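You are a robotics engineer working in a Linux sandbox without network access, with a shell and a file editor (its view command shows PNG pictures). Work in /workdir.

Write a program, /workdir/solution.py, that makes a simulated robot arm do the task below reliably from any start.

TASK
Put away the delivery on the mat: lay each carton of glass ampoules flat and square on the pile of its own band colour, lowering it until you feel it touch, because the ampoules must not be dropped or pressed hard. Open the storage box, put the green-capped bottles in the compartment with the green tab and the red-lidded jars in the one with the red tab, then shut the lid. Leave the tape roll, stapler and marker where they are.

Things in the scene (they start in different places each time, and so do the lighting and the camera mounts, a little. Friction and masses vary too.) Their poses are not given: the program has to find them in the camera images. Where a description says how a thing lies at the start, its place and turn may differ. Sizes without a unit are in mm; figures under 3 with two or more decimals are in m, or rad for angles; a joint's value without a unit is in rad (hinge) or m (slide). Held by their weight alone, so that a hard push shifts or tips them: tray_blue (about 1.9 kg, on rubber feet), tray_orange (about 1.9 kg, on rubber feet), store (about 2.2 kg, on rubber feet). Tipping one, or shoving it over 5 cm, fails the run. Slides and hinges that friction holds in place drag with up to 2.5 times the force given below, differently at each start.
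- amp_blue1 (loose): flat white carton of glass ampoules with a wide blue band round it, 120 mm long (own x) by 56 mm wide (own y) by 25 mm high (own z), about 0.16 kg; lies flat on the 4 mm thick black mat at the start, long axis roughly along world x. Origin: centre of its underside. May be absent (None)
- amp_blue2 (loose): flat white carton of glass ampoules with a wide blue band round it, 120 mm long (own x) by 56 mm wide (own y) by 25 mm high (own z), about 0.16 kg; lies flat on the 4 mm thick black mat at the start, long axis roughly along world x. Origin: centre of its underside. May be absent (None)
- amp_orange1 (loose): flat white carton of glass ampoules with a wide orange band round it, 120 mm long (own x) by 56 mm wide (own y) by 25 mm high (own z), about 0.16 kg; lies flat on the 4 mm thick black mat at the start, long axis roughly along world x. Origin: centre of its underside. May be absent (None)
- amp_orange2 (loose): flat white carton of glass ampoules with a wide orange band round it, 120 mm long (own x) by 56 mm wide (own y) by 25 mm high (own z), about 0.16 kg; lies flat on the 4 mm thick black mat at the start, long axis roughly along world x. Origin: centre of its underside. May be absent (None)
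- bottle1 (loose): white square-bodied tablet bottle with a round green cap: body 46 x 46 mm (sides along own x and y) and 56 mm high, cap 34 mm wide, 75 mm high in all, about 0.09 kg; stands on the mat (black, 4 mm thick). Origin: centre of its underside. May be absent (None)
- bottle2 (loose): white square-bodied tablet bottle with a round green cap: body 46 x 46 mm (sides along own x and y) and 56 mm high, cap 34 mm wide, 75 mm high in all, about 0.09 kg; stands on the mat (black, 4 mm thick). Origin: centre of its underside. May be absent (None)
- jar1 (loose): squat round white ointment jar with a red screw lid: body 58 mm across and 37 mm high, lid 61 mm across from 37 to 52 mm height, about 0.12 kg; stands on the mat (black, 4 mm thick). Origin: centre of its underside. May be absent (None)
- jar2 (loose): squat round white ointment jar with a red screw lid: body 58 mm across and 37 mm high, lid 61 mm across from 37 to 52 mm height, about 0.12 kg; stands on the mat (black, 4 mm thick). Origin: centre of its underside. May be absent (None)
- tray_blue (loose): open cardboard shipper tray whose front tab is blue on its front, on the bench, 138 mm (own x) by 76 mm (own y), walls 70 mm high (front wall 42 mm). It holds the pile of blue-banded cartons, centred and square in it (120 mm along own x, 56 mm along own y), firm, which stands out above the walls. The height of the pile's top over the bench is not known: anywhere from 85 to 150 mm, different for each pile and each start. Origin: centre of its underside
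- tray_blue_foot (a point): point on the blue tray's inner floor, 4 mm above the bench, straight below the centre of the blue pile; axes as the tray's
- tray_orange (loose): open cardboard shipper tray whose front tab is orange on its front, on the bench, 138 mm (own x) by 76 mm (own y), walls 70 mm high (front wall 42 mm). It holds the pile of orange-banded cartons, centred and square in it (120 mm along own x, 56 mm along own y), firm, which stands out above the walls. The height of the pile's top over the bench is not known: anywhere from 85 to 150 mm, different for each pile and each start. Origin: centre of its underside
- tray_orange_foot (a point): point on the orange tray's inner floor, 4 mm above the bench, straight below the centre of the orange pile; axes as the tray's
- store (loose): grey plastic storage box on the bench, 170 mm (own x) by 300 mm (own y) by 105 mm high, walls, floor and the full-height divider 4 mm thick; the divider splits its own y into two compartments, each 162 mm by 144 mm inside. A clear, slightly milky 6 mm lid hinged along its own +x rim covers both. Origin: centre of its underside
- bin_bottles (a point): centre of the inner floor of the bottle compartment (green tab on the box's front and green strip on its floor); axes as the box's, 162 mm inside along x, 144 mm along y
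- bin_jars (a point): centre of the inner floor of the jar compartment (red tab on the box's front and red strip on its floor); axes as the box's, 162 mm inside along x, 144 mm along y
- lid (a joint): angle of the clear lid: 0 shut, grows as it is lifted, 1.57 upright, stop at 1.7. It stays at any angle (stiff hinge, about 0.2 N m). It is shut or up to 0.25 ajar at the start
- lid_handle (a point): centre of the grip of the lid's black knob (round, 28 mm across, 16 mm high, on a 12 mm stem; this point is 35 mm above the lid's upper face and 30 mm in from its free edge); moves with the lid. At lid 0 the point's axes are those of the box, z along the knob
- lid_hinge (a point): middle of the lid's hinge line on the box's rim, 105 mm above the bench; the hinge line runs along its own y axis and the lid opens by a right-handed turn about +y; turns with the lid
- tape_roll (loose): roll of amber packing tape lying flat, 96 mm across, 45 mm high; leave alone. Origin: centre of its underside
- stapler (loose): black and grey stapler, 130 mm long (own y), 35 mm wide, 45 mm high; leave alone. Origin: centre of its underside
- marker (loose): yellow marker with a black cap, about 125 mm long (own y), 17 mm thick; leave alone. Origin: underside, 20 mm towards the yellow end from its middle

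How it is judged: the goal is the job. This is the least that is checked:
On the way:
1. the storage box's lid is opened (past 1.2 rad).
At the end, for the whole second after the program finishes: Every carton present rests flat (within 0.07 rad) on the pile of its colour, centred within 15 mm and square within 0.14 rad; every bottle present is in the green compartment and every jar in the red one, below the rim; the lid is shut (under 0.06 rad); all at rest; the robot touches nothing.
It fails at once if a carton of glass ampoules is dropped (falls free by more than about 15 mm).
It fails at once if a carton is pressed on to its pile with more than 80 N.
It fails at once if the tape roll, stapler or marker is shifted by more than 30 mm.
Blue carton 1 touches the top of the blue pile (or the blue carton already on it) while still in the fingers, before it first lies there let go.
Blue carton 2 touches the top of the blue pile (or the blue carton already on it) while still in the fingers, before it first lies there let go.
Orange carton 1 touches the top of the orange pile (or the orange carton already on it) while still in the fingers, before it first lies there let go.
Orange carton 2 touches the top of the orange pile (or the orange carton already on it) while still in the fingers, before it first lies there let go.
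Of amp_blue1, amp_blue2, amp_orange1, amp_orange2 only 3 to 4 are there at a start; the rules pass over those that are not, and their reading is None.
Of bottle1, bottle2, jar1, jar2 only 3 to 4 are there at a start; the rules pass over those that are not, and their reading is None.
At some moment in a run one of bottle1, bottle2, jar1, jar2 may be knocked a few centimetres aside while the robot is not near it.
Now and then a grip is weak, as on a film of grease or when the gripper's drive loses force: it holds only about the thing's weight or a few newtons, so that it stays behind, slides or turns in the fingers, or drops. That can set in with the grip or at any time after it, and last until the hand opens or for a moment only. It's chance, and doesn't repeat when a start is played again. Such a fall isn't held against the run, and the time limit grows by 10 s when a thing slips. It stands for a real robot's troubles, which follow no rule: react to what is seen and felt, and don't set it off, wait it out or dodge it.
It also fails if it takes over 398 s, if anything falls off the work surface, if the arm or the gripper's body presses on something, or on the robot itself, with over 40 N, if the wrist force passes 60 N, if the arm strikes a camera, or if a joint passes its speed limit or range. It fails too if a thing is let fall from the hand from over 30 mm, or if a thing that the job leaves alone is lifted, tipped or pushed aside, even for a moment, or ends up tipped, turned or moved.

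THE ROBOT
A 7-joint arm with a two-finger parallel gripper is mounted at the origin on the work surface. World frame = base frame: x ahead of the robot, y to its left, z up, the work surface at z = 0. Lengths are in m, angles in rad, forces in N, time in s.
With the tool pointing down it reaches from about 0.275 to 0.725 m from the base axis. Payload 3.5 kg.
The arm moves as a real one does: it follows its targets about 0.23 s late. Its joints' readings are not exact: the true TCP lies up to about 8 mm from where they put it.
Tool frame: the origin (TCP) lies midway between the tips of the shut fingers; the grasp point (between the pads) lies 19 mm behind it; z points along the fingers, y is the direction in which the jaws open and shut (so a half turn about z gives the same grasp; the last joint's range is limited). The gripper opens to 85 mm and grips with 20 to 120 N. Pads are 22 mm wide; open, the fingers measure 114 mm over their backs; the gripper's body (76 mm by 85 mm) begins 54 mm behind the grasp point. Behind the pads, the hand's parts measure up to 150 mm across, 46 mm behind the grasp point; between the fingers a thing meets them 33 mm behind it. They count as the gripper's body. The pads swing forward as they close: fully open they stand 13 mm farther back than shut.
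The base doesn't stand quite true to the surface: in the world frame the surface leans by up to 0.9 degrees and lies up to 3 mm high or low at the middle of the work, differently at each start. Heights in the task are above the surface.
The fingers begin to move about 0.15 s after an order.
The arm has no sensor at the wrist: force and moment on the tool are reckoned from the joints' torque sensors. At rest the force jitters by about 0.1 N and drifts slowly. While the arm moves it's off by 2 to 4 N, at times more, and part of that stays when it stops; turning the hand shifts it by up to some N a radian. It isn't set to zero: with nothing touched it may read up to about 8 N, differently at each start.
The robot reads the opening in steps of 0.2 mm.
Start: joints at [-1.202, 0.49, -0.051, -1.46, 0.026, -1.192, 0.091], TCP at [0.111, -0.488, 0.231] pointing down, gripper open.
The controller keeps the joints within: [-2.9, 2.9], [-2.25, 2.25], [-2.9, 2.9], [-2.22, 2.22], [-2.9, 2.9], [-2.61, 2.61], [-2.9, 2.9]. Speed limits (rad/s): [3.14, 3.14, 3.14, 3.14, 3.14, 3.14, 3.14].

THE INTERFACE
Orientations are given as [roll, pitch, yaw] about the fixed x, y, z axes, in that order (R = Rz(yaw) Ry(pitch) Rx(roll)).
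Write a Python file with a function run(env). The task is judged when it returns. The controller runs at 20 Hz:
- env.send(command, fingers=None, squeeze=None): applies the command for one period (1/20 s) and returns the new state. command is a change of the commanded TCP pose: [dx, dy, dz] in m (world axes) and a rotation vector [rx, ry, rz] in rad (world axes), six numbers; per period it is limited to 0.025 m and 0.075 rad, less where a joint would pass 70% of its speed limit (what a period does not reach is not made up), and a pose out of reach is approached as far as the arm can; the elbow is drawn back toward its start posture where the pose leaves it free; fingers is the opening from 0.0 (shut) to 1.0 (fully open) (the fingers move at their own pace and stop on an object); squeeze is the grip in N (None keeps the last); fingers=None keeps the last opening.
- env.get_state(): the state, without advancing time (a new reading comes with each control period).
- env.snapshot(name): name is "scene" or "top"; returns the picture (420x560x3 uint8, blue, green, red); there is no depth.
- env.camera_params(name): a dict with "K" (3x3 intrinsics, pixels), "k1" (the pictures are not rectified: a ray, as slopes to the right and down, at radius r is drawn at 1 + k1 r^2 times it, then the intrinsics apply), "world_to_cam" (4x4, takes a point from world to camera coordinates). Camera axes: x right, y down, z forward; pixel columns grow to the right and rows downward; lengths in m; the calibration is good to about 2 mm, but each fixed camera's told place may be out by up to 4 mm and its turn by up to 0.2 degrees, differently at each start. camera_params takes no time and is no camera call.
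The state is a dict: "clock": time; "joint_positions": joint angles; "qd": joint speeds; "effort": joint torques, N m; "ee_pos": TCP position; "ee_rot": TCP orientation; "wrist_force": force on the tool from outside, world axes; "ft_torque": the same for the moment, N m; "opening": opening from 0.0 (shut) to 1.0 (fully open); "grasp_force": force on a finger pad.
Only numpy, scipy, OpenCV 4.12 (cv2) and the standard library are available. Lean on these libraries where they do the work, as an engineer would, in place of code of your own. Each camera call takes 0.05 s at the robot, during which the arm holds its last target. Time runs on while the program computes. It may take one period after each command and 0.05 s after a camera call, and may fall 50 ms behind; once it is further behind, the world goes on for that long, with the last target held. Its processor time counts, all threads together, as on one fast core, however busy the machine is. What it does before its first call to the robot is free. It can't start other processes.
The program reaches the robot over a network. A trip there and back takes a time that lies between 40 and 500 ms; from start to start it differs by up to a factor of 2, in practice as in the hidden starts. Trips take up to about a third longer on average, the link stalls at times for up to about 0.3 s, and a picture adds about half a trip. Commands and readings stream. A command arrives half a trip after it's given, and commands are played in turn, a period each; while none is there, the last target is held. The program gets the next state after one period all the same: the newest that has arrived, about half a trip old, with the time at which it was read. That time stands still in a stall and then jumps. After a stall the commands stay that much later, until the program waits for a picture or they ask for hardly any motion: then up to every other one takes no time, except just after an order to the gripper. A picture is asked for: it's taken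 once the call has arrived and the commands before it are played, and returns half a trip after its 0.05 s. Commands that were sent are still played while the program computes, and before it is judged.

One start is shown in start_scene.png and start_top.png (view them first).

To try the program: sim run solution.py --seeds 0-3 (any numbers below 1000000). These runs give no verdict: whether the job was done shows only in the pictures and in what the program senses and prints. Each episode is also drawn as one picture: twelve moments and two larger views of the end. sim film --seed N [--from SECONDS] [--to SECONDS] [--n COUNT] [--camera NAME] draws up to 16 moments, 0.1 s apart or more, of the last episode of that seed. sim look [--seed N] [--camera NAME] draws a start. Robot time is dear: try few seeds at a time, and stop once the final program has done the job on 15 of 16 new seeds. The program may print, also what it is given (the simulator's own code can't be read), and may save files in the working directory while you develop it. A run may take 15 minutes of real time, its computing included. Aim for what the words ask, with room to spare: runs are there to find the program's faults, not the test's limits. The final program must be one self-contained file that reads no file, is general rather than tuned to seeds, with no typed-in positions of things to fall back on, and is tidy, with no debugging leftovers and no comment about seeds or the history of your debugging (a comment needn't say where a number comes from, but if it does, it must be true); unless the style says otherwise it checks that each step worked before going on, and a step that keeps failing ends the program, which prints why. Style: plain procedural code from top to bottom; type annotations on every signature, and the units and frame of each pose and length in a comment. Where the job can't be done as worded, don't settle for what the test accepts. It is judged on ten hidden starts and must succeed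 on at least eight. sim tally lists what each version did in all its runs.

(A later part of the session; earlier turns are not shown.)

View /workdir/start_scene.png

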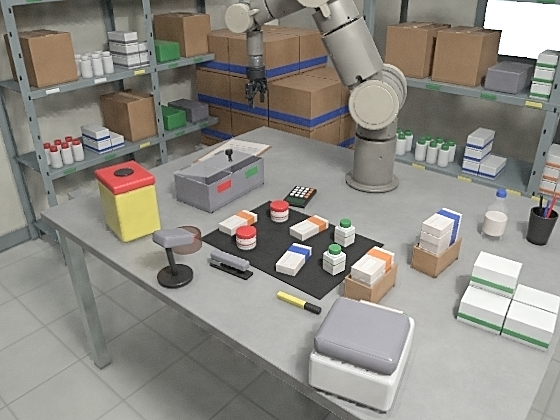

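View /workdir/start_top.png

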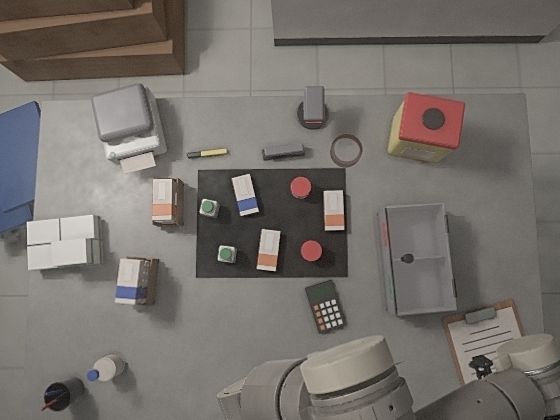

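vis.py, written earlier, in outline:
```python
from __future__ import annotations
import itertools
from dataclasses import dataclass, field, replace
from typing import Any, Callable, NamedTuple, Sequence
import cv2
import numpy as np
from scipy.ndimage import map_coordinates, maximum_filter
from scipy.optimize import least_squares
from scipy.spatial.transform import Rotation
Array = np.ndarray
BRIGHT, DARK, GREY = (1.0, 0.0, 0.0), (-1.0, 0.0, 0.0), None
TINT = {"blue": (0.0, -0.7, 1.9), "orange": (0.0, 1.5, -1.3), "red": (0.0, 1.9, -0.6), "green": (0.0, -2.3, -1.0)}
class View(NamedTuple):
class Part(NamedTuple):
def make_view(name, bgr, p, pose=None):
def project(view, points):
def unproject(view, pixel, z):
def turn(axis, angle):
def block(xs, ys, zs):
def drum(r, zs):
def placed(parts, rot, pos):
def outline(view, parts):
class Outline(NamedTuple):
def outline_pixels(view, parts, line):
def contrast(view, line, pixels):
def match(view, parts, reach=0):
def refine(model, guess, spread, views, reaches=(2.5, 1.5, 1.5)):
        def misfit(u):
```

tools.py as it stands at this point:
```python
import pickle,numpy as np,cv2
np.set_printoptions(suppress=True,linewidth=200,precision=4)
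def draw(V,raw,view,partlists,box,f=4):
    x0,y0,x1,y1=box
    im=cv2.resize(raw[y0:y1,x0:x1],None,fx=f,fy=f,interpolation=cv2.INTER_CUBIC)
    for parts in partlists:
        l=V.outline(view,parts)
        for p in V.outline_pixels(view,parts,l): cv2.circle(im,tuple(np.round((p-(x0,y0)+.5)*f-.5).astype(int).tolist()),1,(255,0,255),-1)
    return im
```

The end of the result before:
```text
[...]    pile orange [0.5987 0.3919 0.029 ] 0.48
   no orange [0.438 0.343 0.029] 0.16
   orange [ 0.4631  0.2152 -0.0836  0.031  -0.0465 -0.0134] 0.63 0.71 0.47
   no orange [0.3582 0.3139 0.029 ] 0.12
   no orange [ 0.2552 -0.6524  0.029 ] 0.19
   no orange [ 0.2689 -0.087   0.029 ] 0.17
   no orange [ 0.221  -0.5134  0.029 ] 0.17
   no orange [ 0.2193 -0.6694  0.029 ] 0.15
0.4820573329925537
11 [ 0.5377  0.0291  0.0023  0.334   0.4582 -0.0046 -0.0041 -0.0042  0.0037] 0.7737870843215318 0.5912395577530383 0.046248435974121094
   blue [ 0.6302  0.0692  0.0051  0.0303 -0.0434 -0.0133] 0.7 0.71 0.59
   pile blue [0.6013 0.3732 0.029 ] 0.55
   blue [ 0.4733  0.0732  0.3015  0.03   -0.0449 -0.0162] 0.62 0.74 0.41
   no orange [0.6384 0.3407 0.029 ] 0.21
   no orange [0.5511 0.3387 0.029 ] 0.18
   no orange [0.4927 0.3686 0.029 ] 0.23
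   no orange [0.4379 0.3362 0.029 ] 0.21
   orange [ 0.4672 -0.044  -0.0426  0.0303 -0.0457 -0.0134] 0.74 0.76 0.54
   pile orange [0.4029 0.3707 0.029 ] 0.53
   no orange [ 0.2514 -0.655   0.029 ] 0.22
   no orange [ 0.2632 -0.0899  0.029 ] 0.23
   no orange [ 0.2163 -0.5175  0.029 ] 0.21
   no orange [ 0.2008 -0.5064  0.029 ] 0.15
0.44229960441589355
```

```bash
cd /workdir; cat > t2.py <<'E'
import vis as V,time
from vis import *
from tools import *
def store(x,v,T=(.074,.03,.07,.015)):
    ty,tw,tz,th=x[4:8] if len(x)>4 else T
    P=[Part(block((-.085,.085),(-.15,.15),(.105,)),GREY)] if v.name=='top' else [Part(block((-.085,),(-.15,.15),(0,.105)),GREY),Part(block((-.085,.085),(.15,),(0,.105)),GREY),Part(block((-.086,),(ty-tw,ty+tw),(tz-th,tz+th)),TINT['red']),Part(block((-.086,),(-ty-tw,-ty+tw),(tz-th,tz+th)),TINT['green'])]
    if v.name=='top': P+=[Part(block((-.081,.081),(0,),(.105,)),GREY)]
    kz=x[8] if len(x)>8 else .041
    P+=placed([Part(drum(.014,(kz-.008,kz+.008))+(-.14,0,0),DARK)],turn('y',x[3]),(.085,0,.105))
    return placed(P,turn('z',x[2]),(x[0],x[1],0))
ims=[]
for i in range(12):
    s=pickle.load(open('d/s%d.pkl'%i,'rb')); top,sc=pickle.load(open('d/v%d.pkl'%i,'rb'))
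    best=(-1,);t=time.time()
    for p in colour_peaks(sc,'red',4):
        c=unproject(sc,p,.07)
        if not .25<np.hypot(*c[:2])<.8: continue
        for a in np.arange(-2.2,-1,.04):
            x=np.r_[(c-turn('z',a)@[-.085,.074,0])[:2],a,0]
            m=match(sc,store(x,sc)[:4],3)
            if m[0]>best[0]: best=(m[0],x,p,m[1])
    _,x,p,sh=best
    x[:2]=(unproject(sc,p+sh,.07)-turn('z',x[2])@[-.085,.074,0])[:2]
    x[3]=max(np.arange(0,.4,.02),key=lambda a:sum(match(v,store(np.r_[x[:3],a],v)[-1:],3)[0] for v in (top,sc)))
    y=refine(store,np.r_[x,.074,.03,.07,.015,.041],[.01,.01,.05,.05,.01,.01,.01,.01,.003],[top,sc],(4,2.5,1.5,1.5))
    print(i,round(best[0],2),x,y,[round(match(v,store(y,v))[0],2) for v in (top,sc)],round(time.time()-t,2))
    ims.append(np.hstack([draw(V,s['top'][0],top,[store(y,top)],(360,180,480,330),3),draw(V,s['scene'][0],sc,[store(y,sc)],(150,110,300,260),3)]))
cv2.imwrite('d/a.png',np.vstack([np.hstack(ims[j:j+2]) for j in range(0,8,2)]))
E
python3 t2.py
```

View /workdir/d/a.png

```text
0 0.51 [ 0.4809 -0.3494 -1.56    0.12  ] [ 0.4833 -0.3494 -1.5532  0.1243  0.0752  0.0358  0.0745  0.0151  0.0501] [0.45, 0.54] 0.45
1 0.54 [ 0.475  -0.3311 -1.68    0.14  ] [ 0.4799 -0.3289 -1.6636  0.1306  0.0753  0.0351  0.0749  0.0148  0.0509] [0.44, 0.57] 0.49
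2 0.51 [ 0.4262 -0.3484 -1.6     0.24  ] [ 0.4263 -0.3514 -1.5946  0.1311  0.0749  0.035   0.0748  0.0151  0.055 ] [0.53, 0.54] 0.44
3 0.49 [ 0.5371 -0.355  -1.48    0.    ] [ 0.5349 -0.3551 -1.4871  0.027   0.0741  0.0354  0.0758  0.0152  0.0458] [0.4, 0.51] 0.53
4 0.49 [ 0.4726 -0.3384 -1.52    0.02  ] [ 0.474  -0.3359 -1.4947 -0.006   0.0742  0.0354  0.0773  0.0157  0.0512] [0.47, 0.5] 0.53
5 0.56 [ 0.4602 -0.4022 -1.6     0.2   ] [ 0.4617 -0.4006 -1.5964  0.1584  0.0751  0.0354  0.0759  0.0149  0.0494] [0.47, 0.59] 0.47
6 0.54 [ 0.4538 -0.364  -1.64    0.02  ] [ 0.4586 -0.3574 -1.6491  0.012   0.0752  0.0349  0.0763  0.0151  0.0491] [0.47, 0.52] 0.43
7 0.48 [ 0.4724 -0.3501 -1.68    0.14  ] [ 0.4747 -0.3498 -1.6539  0.1113  0.0753  0.036   0.0753  0.0154  0.0525] [0.53, 0.51] 0.4
8 0.48 [ 0.4509 -0.3511 -1.56    0.02  ] [ 0.4549 -0.3493 -1.5374 -0.0078  0.0757  0.0362  0.077   0.0157  0.0476] [0.51, 0.51] 0.42
9 0.51 [ 0.3994 -0.3472 -1.48    0.02  ] [ 0.3973 -0.3485 -1.4965  0.0232  0.0751  0.035   0.0758  0.0151  0.0441] [0.39, 0.56] 0.49
10 0.5 [ 0.5218 -0.3414 -1.48    0.02  ] [ 0.5243 -0.3369 -1.4964  0.0704  0.0756  0.0356  0.0757  0.0153  0.047 ] [0.45, 0.54] 0.44
11 0.51 [ 0.5166 -0.3489 -1.56    0.22  ] [ 0.5221 -0.3436 -1.549   0.1653  0.0751  0.0351  0.0755  0.0154  0.0483] [0.45, 0.5] 0.43
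```

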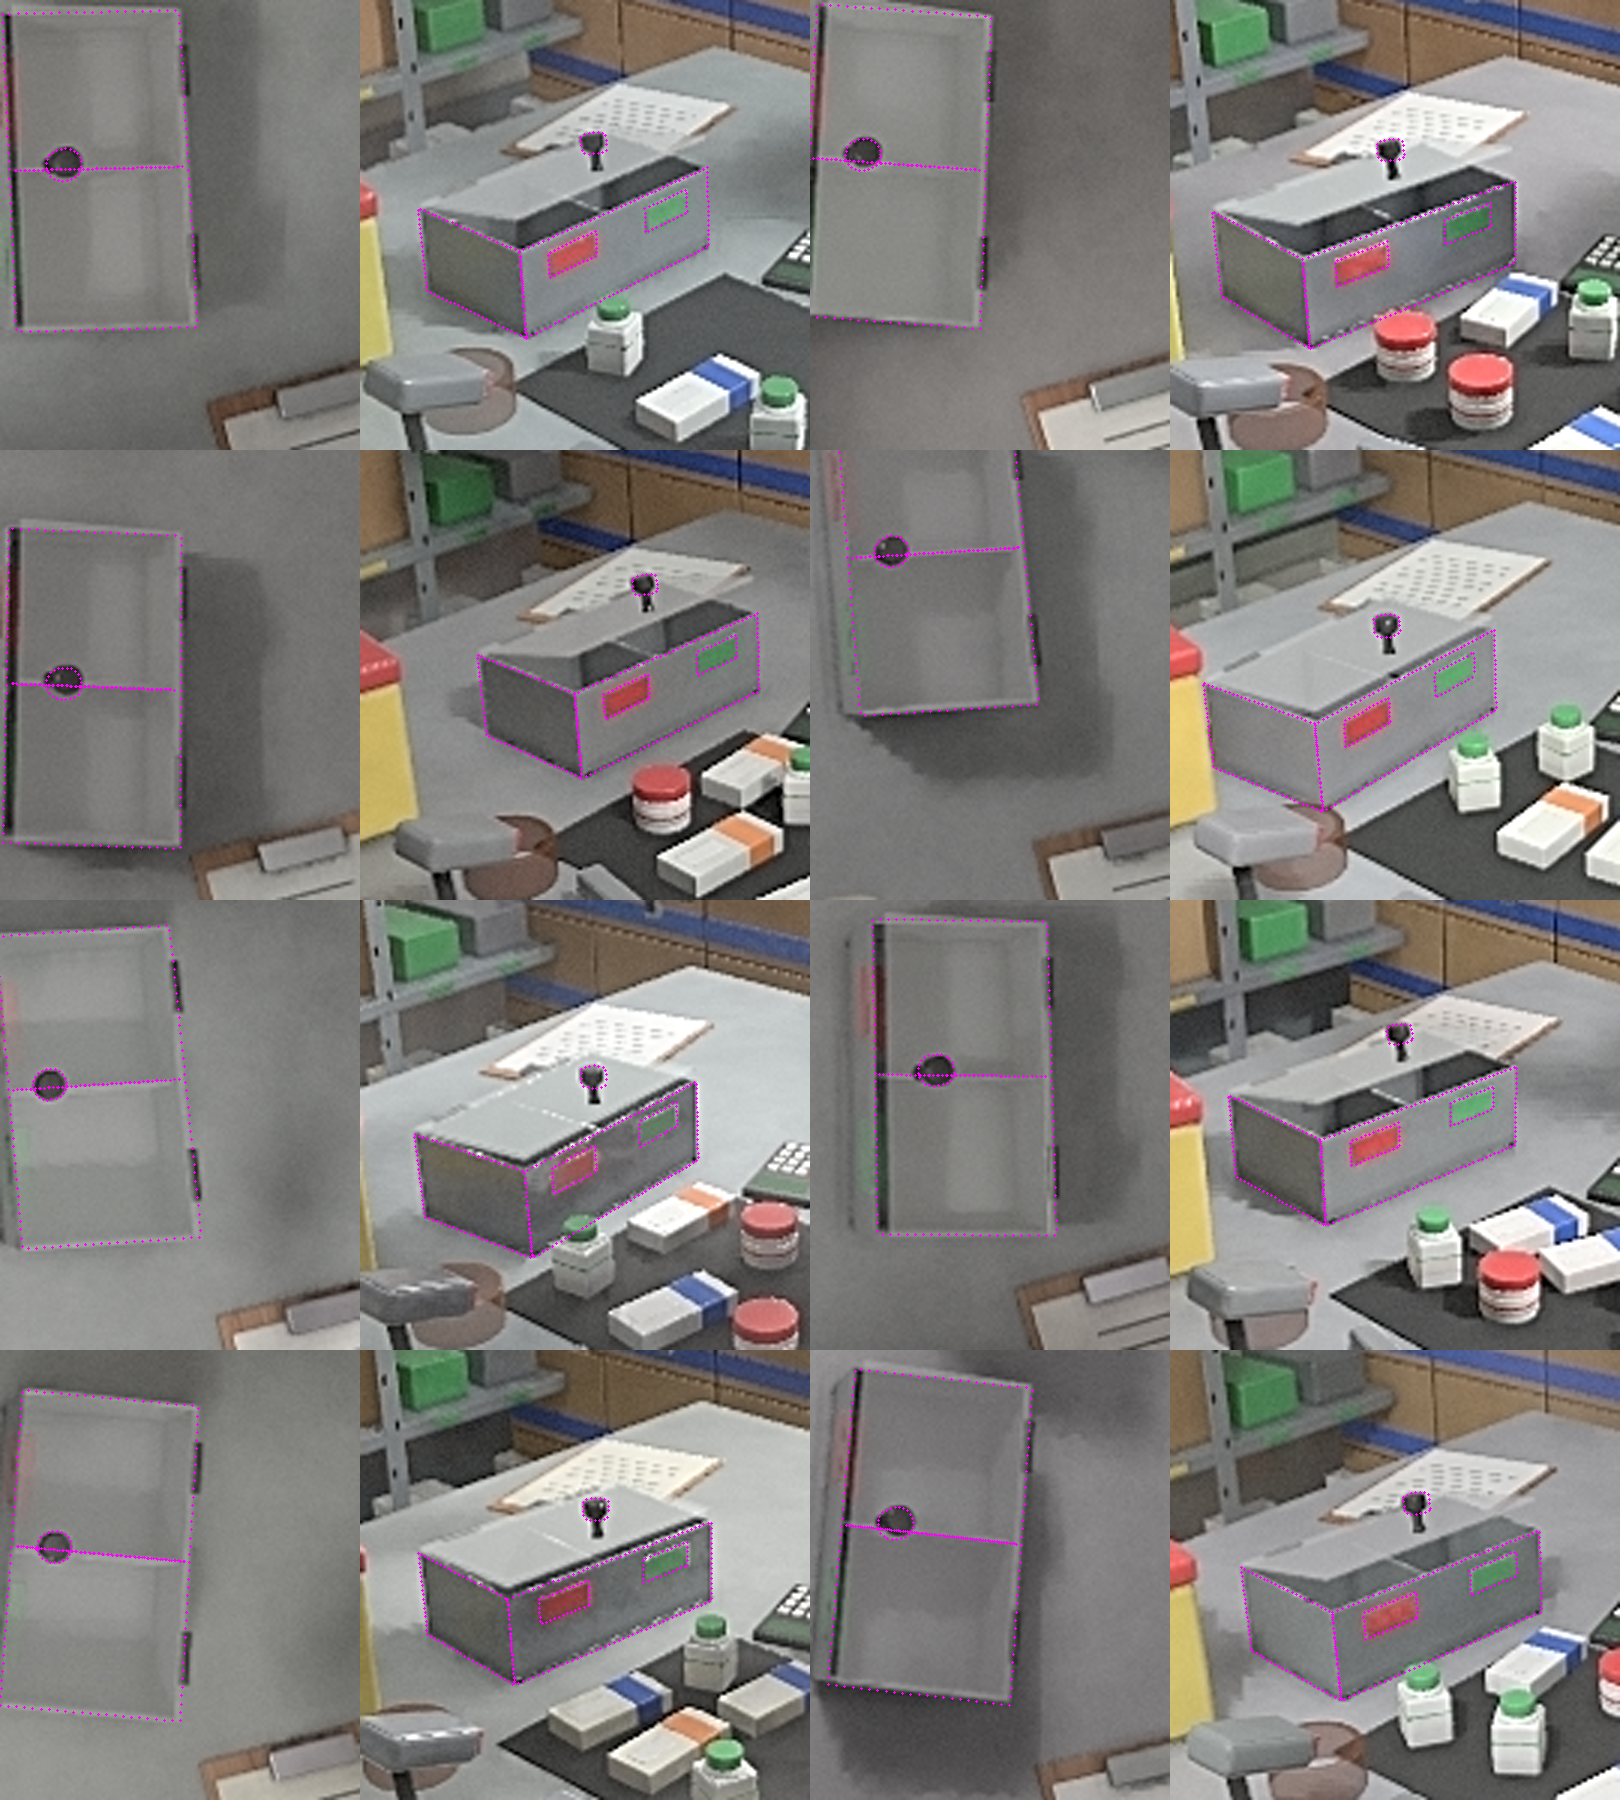

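```bash
cd /workdir; cat > t3.py <<'E'
import vis as V,time
from vis import *
from tools import *
def store(x,v):
    ty,tw,tz,th=.075,.035,.075,.015
    P=[Part(block((-.085,.085),(-.15,.15),(.105,)),GREY)] if v.name=='top' else [Part(block((-.085,),(-.15,.15),(0,.105)),GREY),Part(block((-.085,.085),(.15,),(0,.105)),GREY),Part(block((-.086,),(ty-tw,ty+tw),(tz-th,tz+th)),TINT['red']),Part(block((-.086,),(-ty-tw,-ty+tw),(tz-th,tz+th)),TINT['green'])]
    P+=placed([Part(drum(.014,(.033,.049))+(-.14-x[4],x[5],0),DARK)],turn('y',x[3]),(.085,0,.105))
    return placed(P,turn('z',x[2]),(x[0],x[1],0))
def face(col): return [Part(block((-.06,.06),(-.028,.028),(0,)),BRIGHT),Part(block((-.045,-.015),(-.028,.028),(0,)),TINT[col])]
ims=[]
for i in range(12):
    s=pickle.load(open('d/s%d.pkl'%i,'rb')); top,sc=pickle.load(open('d/v%d.pkl'%i,'rb'))
    best=(-1,);t=time.time()
    for p in colour_peaks(sc,'red',4):
        c=unproject(sc,p,.075)
        if not .25<np.hypot(*c[:2])<.8: continue
        for a in np.arange(-2.2,-1,.04):
            x=np.r_[(c-turn('z',a)@[-.085,.075,0])[:2],a,0,0,0]
            m=match(sc,store(x,sc)[:4],3)
            if m[0]>best[0]: best=(m[0],x,p,m[1])
    _,x,p,sh=best
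    x[:2]=(unproject(sc,p+sh,.075)-turn('z',x[2])@[-.085,.075,0])[:2]
    x[3]=max(np.arange(0,.4,.02),key=lambda a:sum(match(v,store(np.r_[x[:3],a,0,0],v)[-1:],1)[0] for v in (top,sc)))
    y=refine(store,x,[.01,.01,.05,.05,.01,.01],[top,sc],(3,2,1.5,1.5))
    print(i,y,[round(match(v,store(y,v))[0],2) for v in (top,sc)],round(time.time()-t,2))
    L=[]
    for col in ('blue','orange'):
        R=[]
        for p in colour_peaks(top,col,6):
            c=unproject(top,p,.12)
            if not .25<np.hypot(*c[:2])<.8 or c[1]<.25: continue
            r=[(match(top,placed(face(col),turn('z',a),c+turn('z',a)@[.03,0,0]),6),a) for a in np.arange(0,6.28,np.pi/24)]
            (scv,sh),a=max(r,key=lambda r:r[0][0]); R.append((scv,p+sh,a))
        R.sort(key=lambda r:-r[0]);scv,p,a=R[0]
        m=lambda x,v:placed(face(col),turn('z',x[3]),x[:3])
        X=[np.r_[unproject(top,p,z)+turn('z',a)@[.03,0,0],a] for z in np.arange(.02,.22,.003)]
        S=np.array([match(sc,m(x,sc),1)[0] for x in X]); k=S.argmax()
        x=refine(m,X[k],[.01,.01,.01,.1],[top,sc]);L.append(m(x,top))
        print('     ',col,np.round([r[0] for r in R[:2]],2),round(S[k],2),round(S[np.abs(np.arange(len(S))-k)>3].max(),2),X[k],x,[round(match(v,m(x,v))[0],2) for v in (top,sc)])
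    ims.append(np.hstack([draw(V,s['top'][0],top,L,(100,160,200,310),3),draw(V,s['scene'][0],sc,L,(340,180,490,330),3)]))
cv2.imwrite('d/a.png',np.vstack([np.hstack(ims[j:j+3]) for j in range(0,12,3)]))
E
python3 t3.py
```

View /workdir/d/a.png

```text
0 [ 0.4827 -0.3494 -1.5557  0.1999  0.0046  0.0025] [0.58, 0.54] 0.3
      blue [0.54 0.2 ] 0.57 0.17 [0.6109 0.3596 0.143  0.    ] [ 0.6097  0.3599  0.1422 -0.0202] [0.55, 0.56]
      orange [0.6  0.24] 0.56 0.12 [0.4295 0.3502 0.098  0.    ] [ 0.4302  0.3499  0.0999 -0.0661] [0.66, 0.55]
1 [ 0.4797 -0.329  -1.664   0.2053  0.004   0.0027] [0.57, 0.58] 0.41
      blue [0.57 0.22] 0.65 0.21 [0.5908 0.3707 0.131  0.    ] [0.5895 0.3702 0.1283 0.0069] [0.59, 0.67]
      orange [0.61 0.19] 0.58 0.12 [0.4159 0.3622 0.134  0.1309] [0.4147 0.3605 0.1355 0.0774] [0.67, 0.63]
2 [ 0.4262 -0.3514 -1.5948  0.2399  0.0061  0.0038] [0.65, 0.54] 0.37
      blue [0.58 0.24] 0.56 0.3 [0.3602 0.4243 0.083  0.    ] [0.3606 0.422  0.0869 0.002 ] [0.61, 0.57]
      orange [0.52 0.2 ] 0.58 0.12 [0.5879 0.4194 0.131  0.    ] [ 0.5886  0.4188  0.1292 -0.0714] [0.59, 0.64]
3 [ 0.5359 -0.3549 -1.4841  0.066   0.0016 -0.0005] [0.51, 0.52] 0.43
      blue [0.52 0.24] 0.62 0.18 [0.5911 0.3579 0.11   0.1309] [0.592  0.3596 0.1111 0.0752] [0.58, 0.63]
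      orange [0.62 0.21] 0.59 0.15 [0.3927 0.3775 0.119  6.1523] [0.392  0.3797 0.1168 6.1878] [0.65, 0.61]
4 [ 0.4738 -0.3363 -1.494   0.0686  0.0032  0.0004] [0.48, 0.5] 0.44
      blue [0.59 0.28] 0.62 0.2 [0.582  0.3436 0.113  0.    ] [ 0.5815  0.3454  0.1102 -0.0266] [0.62, 0.62]
      orange [0.59 0.26] 0.57 0.07 [0.4203 0.3499 0.137  0.1309] [0.4209 0.35   0.1341 0.0913] [0.62, 0.58]
5 [ 0.462  -0.4007 -1.5967  0.2199  0.0038 -0.0006] [0.56, 0.59] 0.39
      blue [0.61 0.23] 0.54 0.14 [0.4899 0.4257 0.143  0.    ] [ 0.4896  0.4258  0.1457 -0.0497] [0.66, 0.53]
      orange [0.6  0.21] 0.52 0.12 [0.3059 0.3748 0.092  6.1523] [0.3064 0.3754 0.0915 6.214 ] [0.65, 0.55]
6 [ 0.4576 -0.3576 -1.6526  0.0679  0.0025  0.0008] [0.51, 0.52] 0.42
      blue [0.51 0.29] 0.56 0.16 [0.598  0.3331 0.113  0.1309] [0.5988 0.3321 0.1133 0.0843] [0.55, 0.57]
      orange [0.6  0.23] 0.56 0.16 [0.44   0.4526 0.086  0.1309] [0.4392 0.4534 0.085  0.0755] [0.65, 0.59]
7 [ 0.4753 -0.3497 -1.6514  0.2017  0.0043  0.0022] [0.64, 0.5] 0.36
      blue [0.53 0.27] 0.62 0.13 [0.5818 0.354  0.11   0.1309] [0.5814 0.3547 0.1082 0.0629] [0.59, 0.65]
      orange [0.61 0.2 ] 0.6 0.14 [0.4135 0.3679 0.122  0.1309] [0.4134 0.3689 0.1237 0.0879] [0.64, 0.62]
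8 [ 0.4543 -0.3496 -1.5403  0.0293  0.001  -0.    ] [0.58, 0.52] 0.4
      blue [0.52 0.28] 0.53 0.12 [0.4984 0.4458 0.113  0.    ] [ 0.4979  0.445   0.1151 -0.0018] [0.52, 0.5]
      orange [0.51 0.22] 0.62 0.11 [0.609  0.3352 0.116  0.    ] [ 0.6087  0.3353  0.1186 -0.0528] [0.56, 0.66]
9 [ 0.3966 -0.3487 -1.499   0.047   0.0012  0.0005] [0.49, 0.56] 0.37
      blue [0.55 0.2 ] 0.66 0.21 [0.624  0.3418 0.125  0.1309] [0.6254 0.3422 0.1234 0.0995] [0.56, 0.66]
      orange [0.63 0.2 ] 0.62 0.2 [0.4237 0.3703 0.104  0.    ] [0.4251 0.3698 0.1024 0.0167] [0.66, 0.65]
10 [ 0.5239 -0.3372 -1.4979  0.1154  0.0022  0.0008] [0.54, 0.55] 0.4
      blue [0.57 0.22] 0.54 0.16 [0.4254 0.3564 0.101  0.    ] [ 0.4249  0.3555  0.1013 -0.0156] [0.59, 0.53]
      orange [0.55 0.17] 0.55 0.19 [0.5927 0.3583 0.134  0.    ] [0.5926 0.3571 0.1355 0.0328] [0.58, 0.57]
11 [ 0.5217 -0.3439 -1.5473  0.2196  0.0035  0.0015] [0.48, 0.51] 0.4
      blue [0.59 0.27] 0.72 0.17 [0.5904 0.3489 0.104  0.    ] [0.5895 0.3482 0.1054 0.0225] [0.61, 0.73]
      orange [0.61 0.27] 0.7 0.1 [0.3998 0.3441 0.113  0.    ] [ 0.401   0.3443  0.1109 -0.0266] [0.63, 0.7]
```

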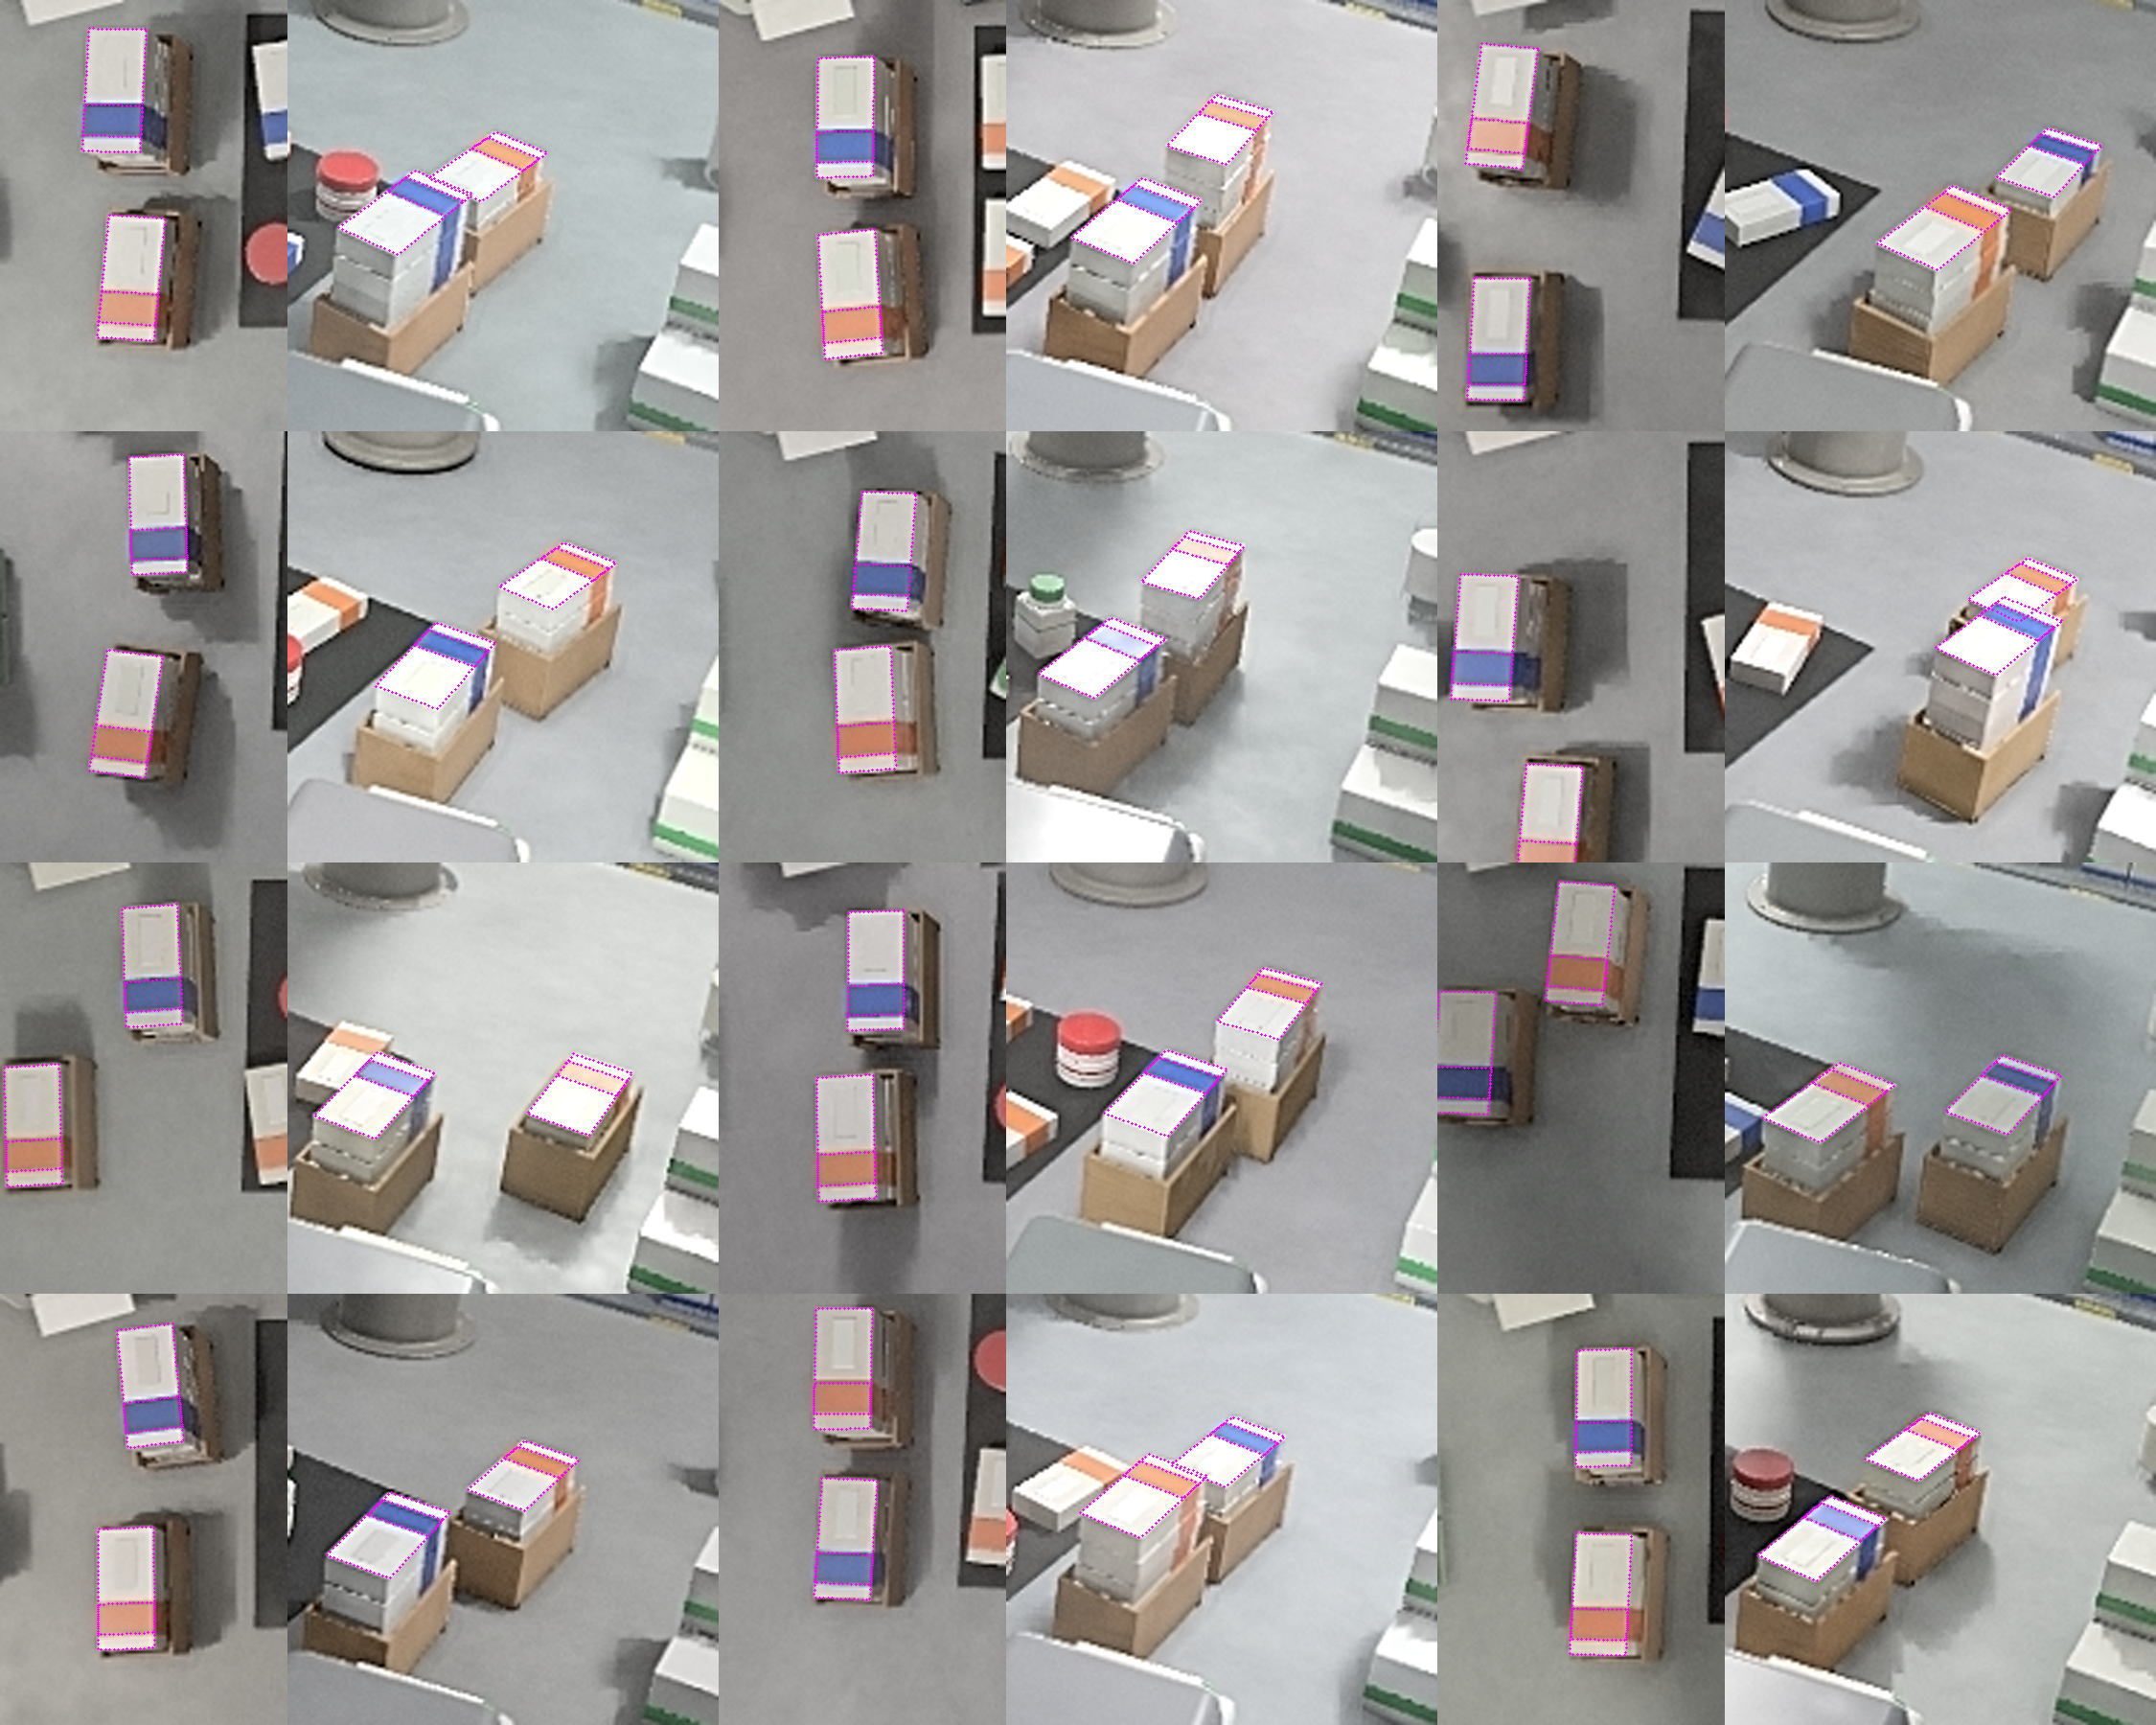

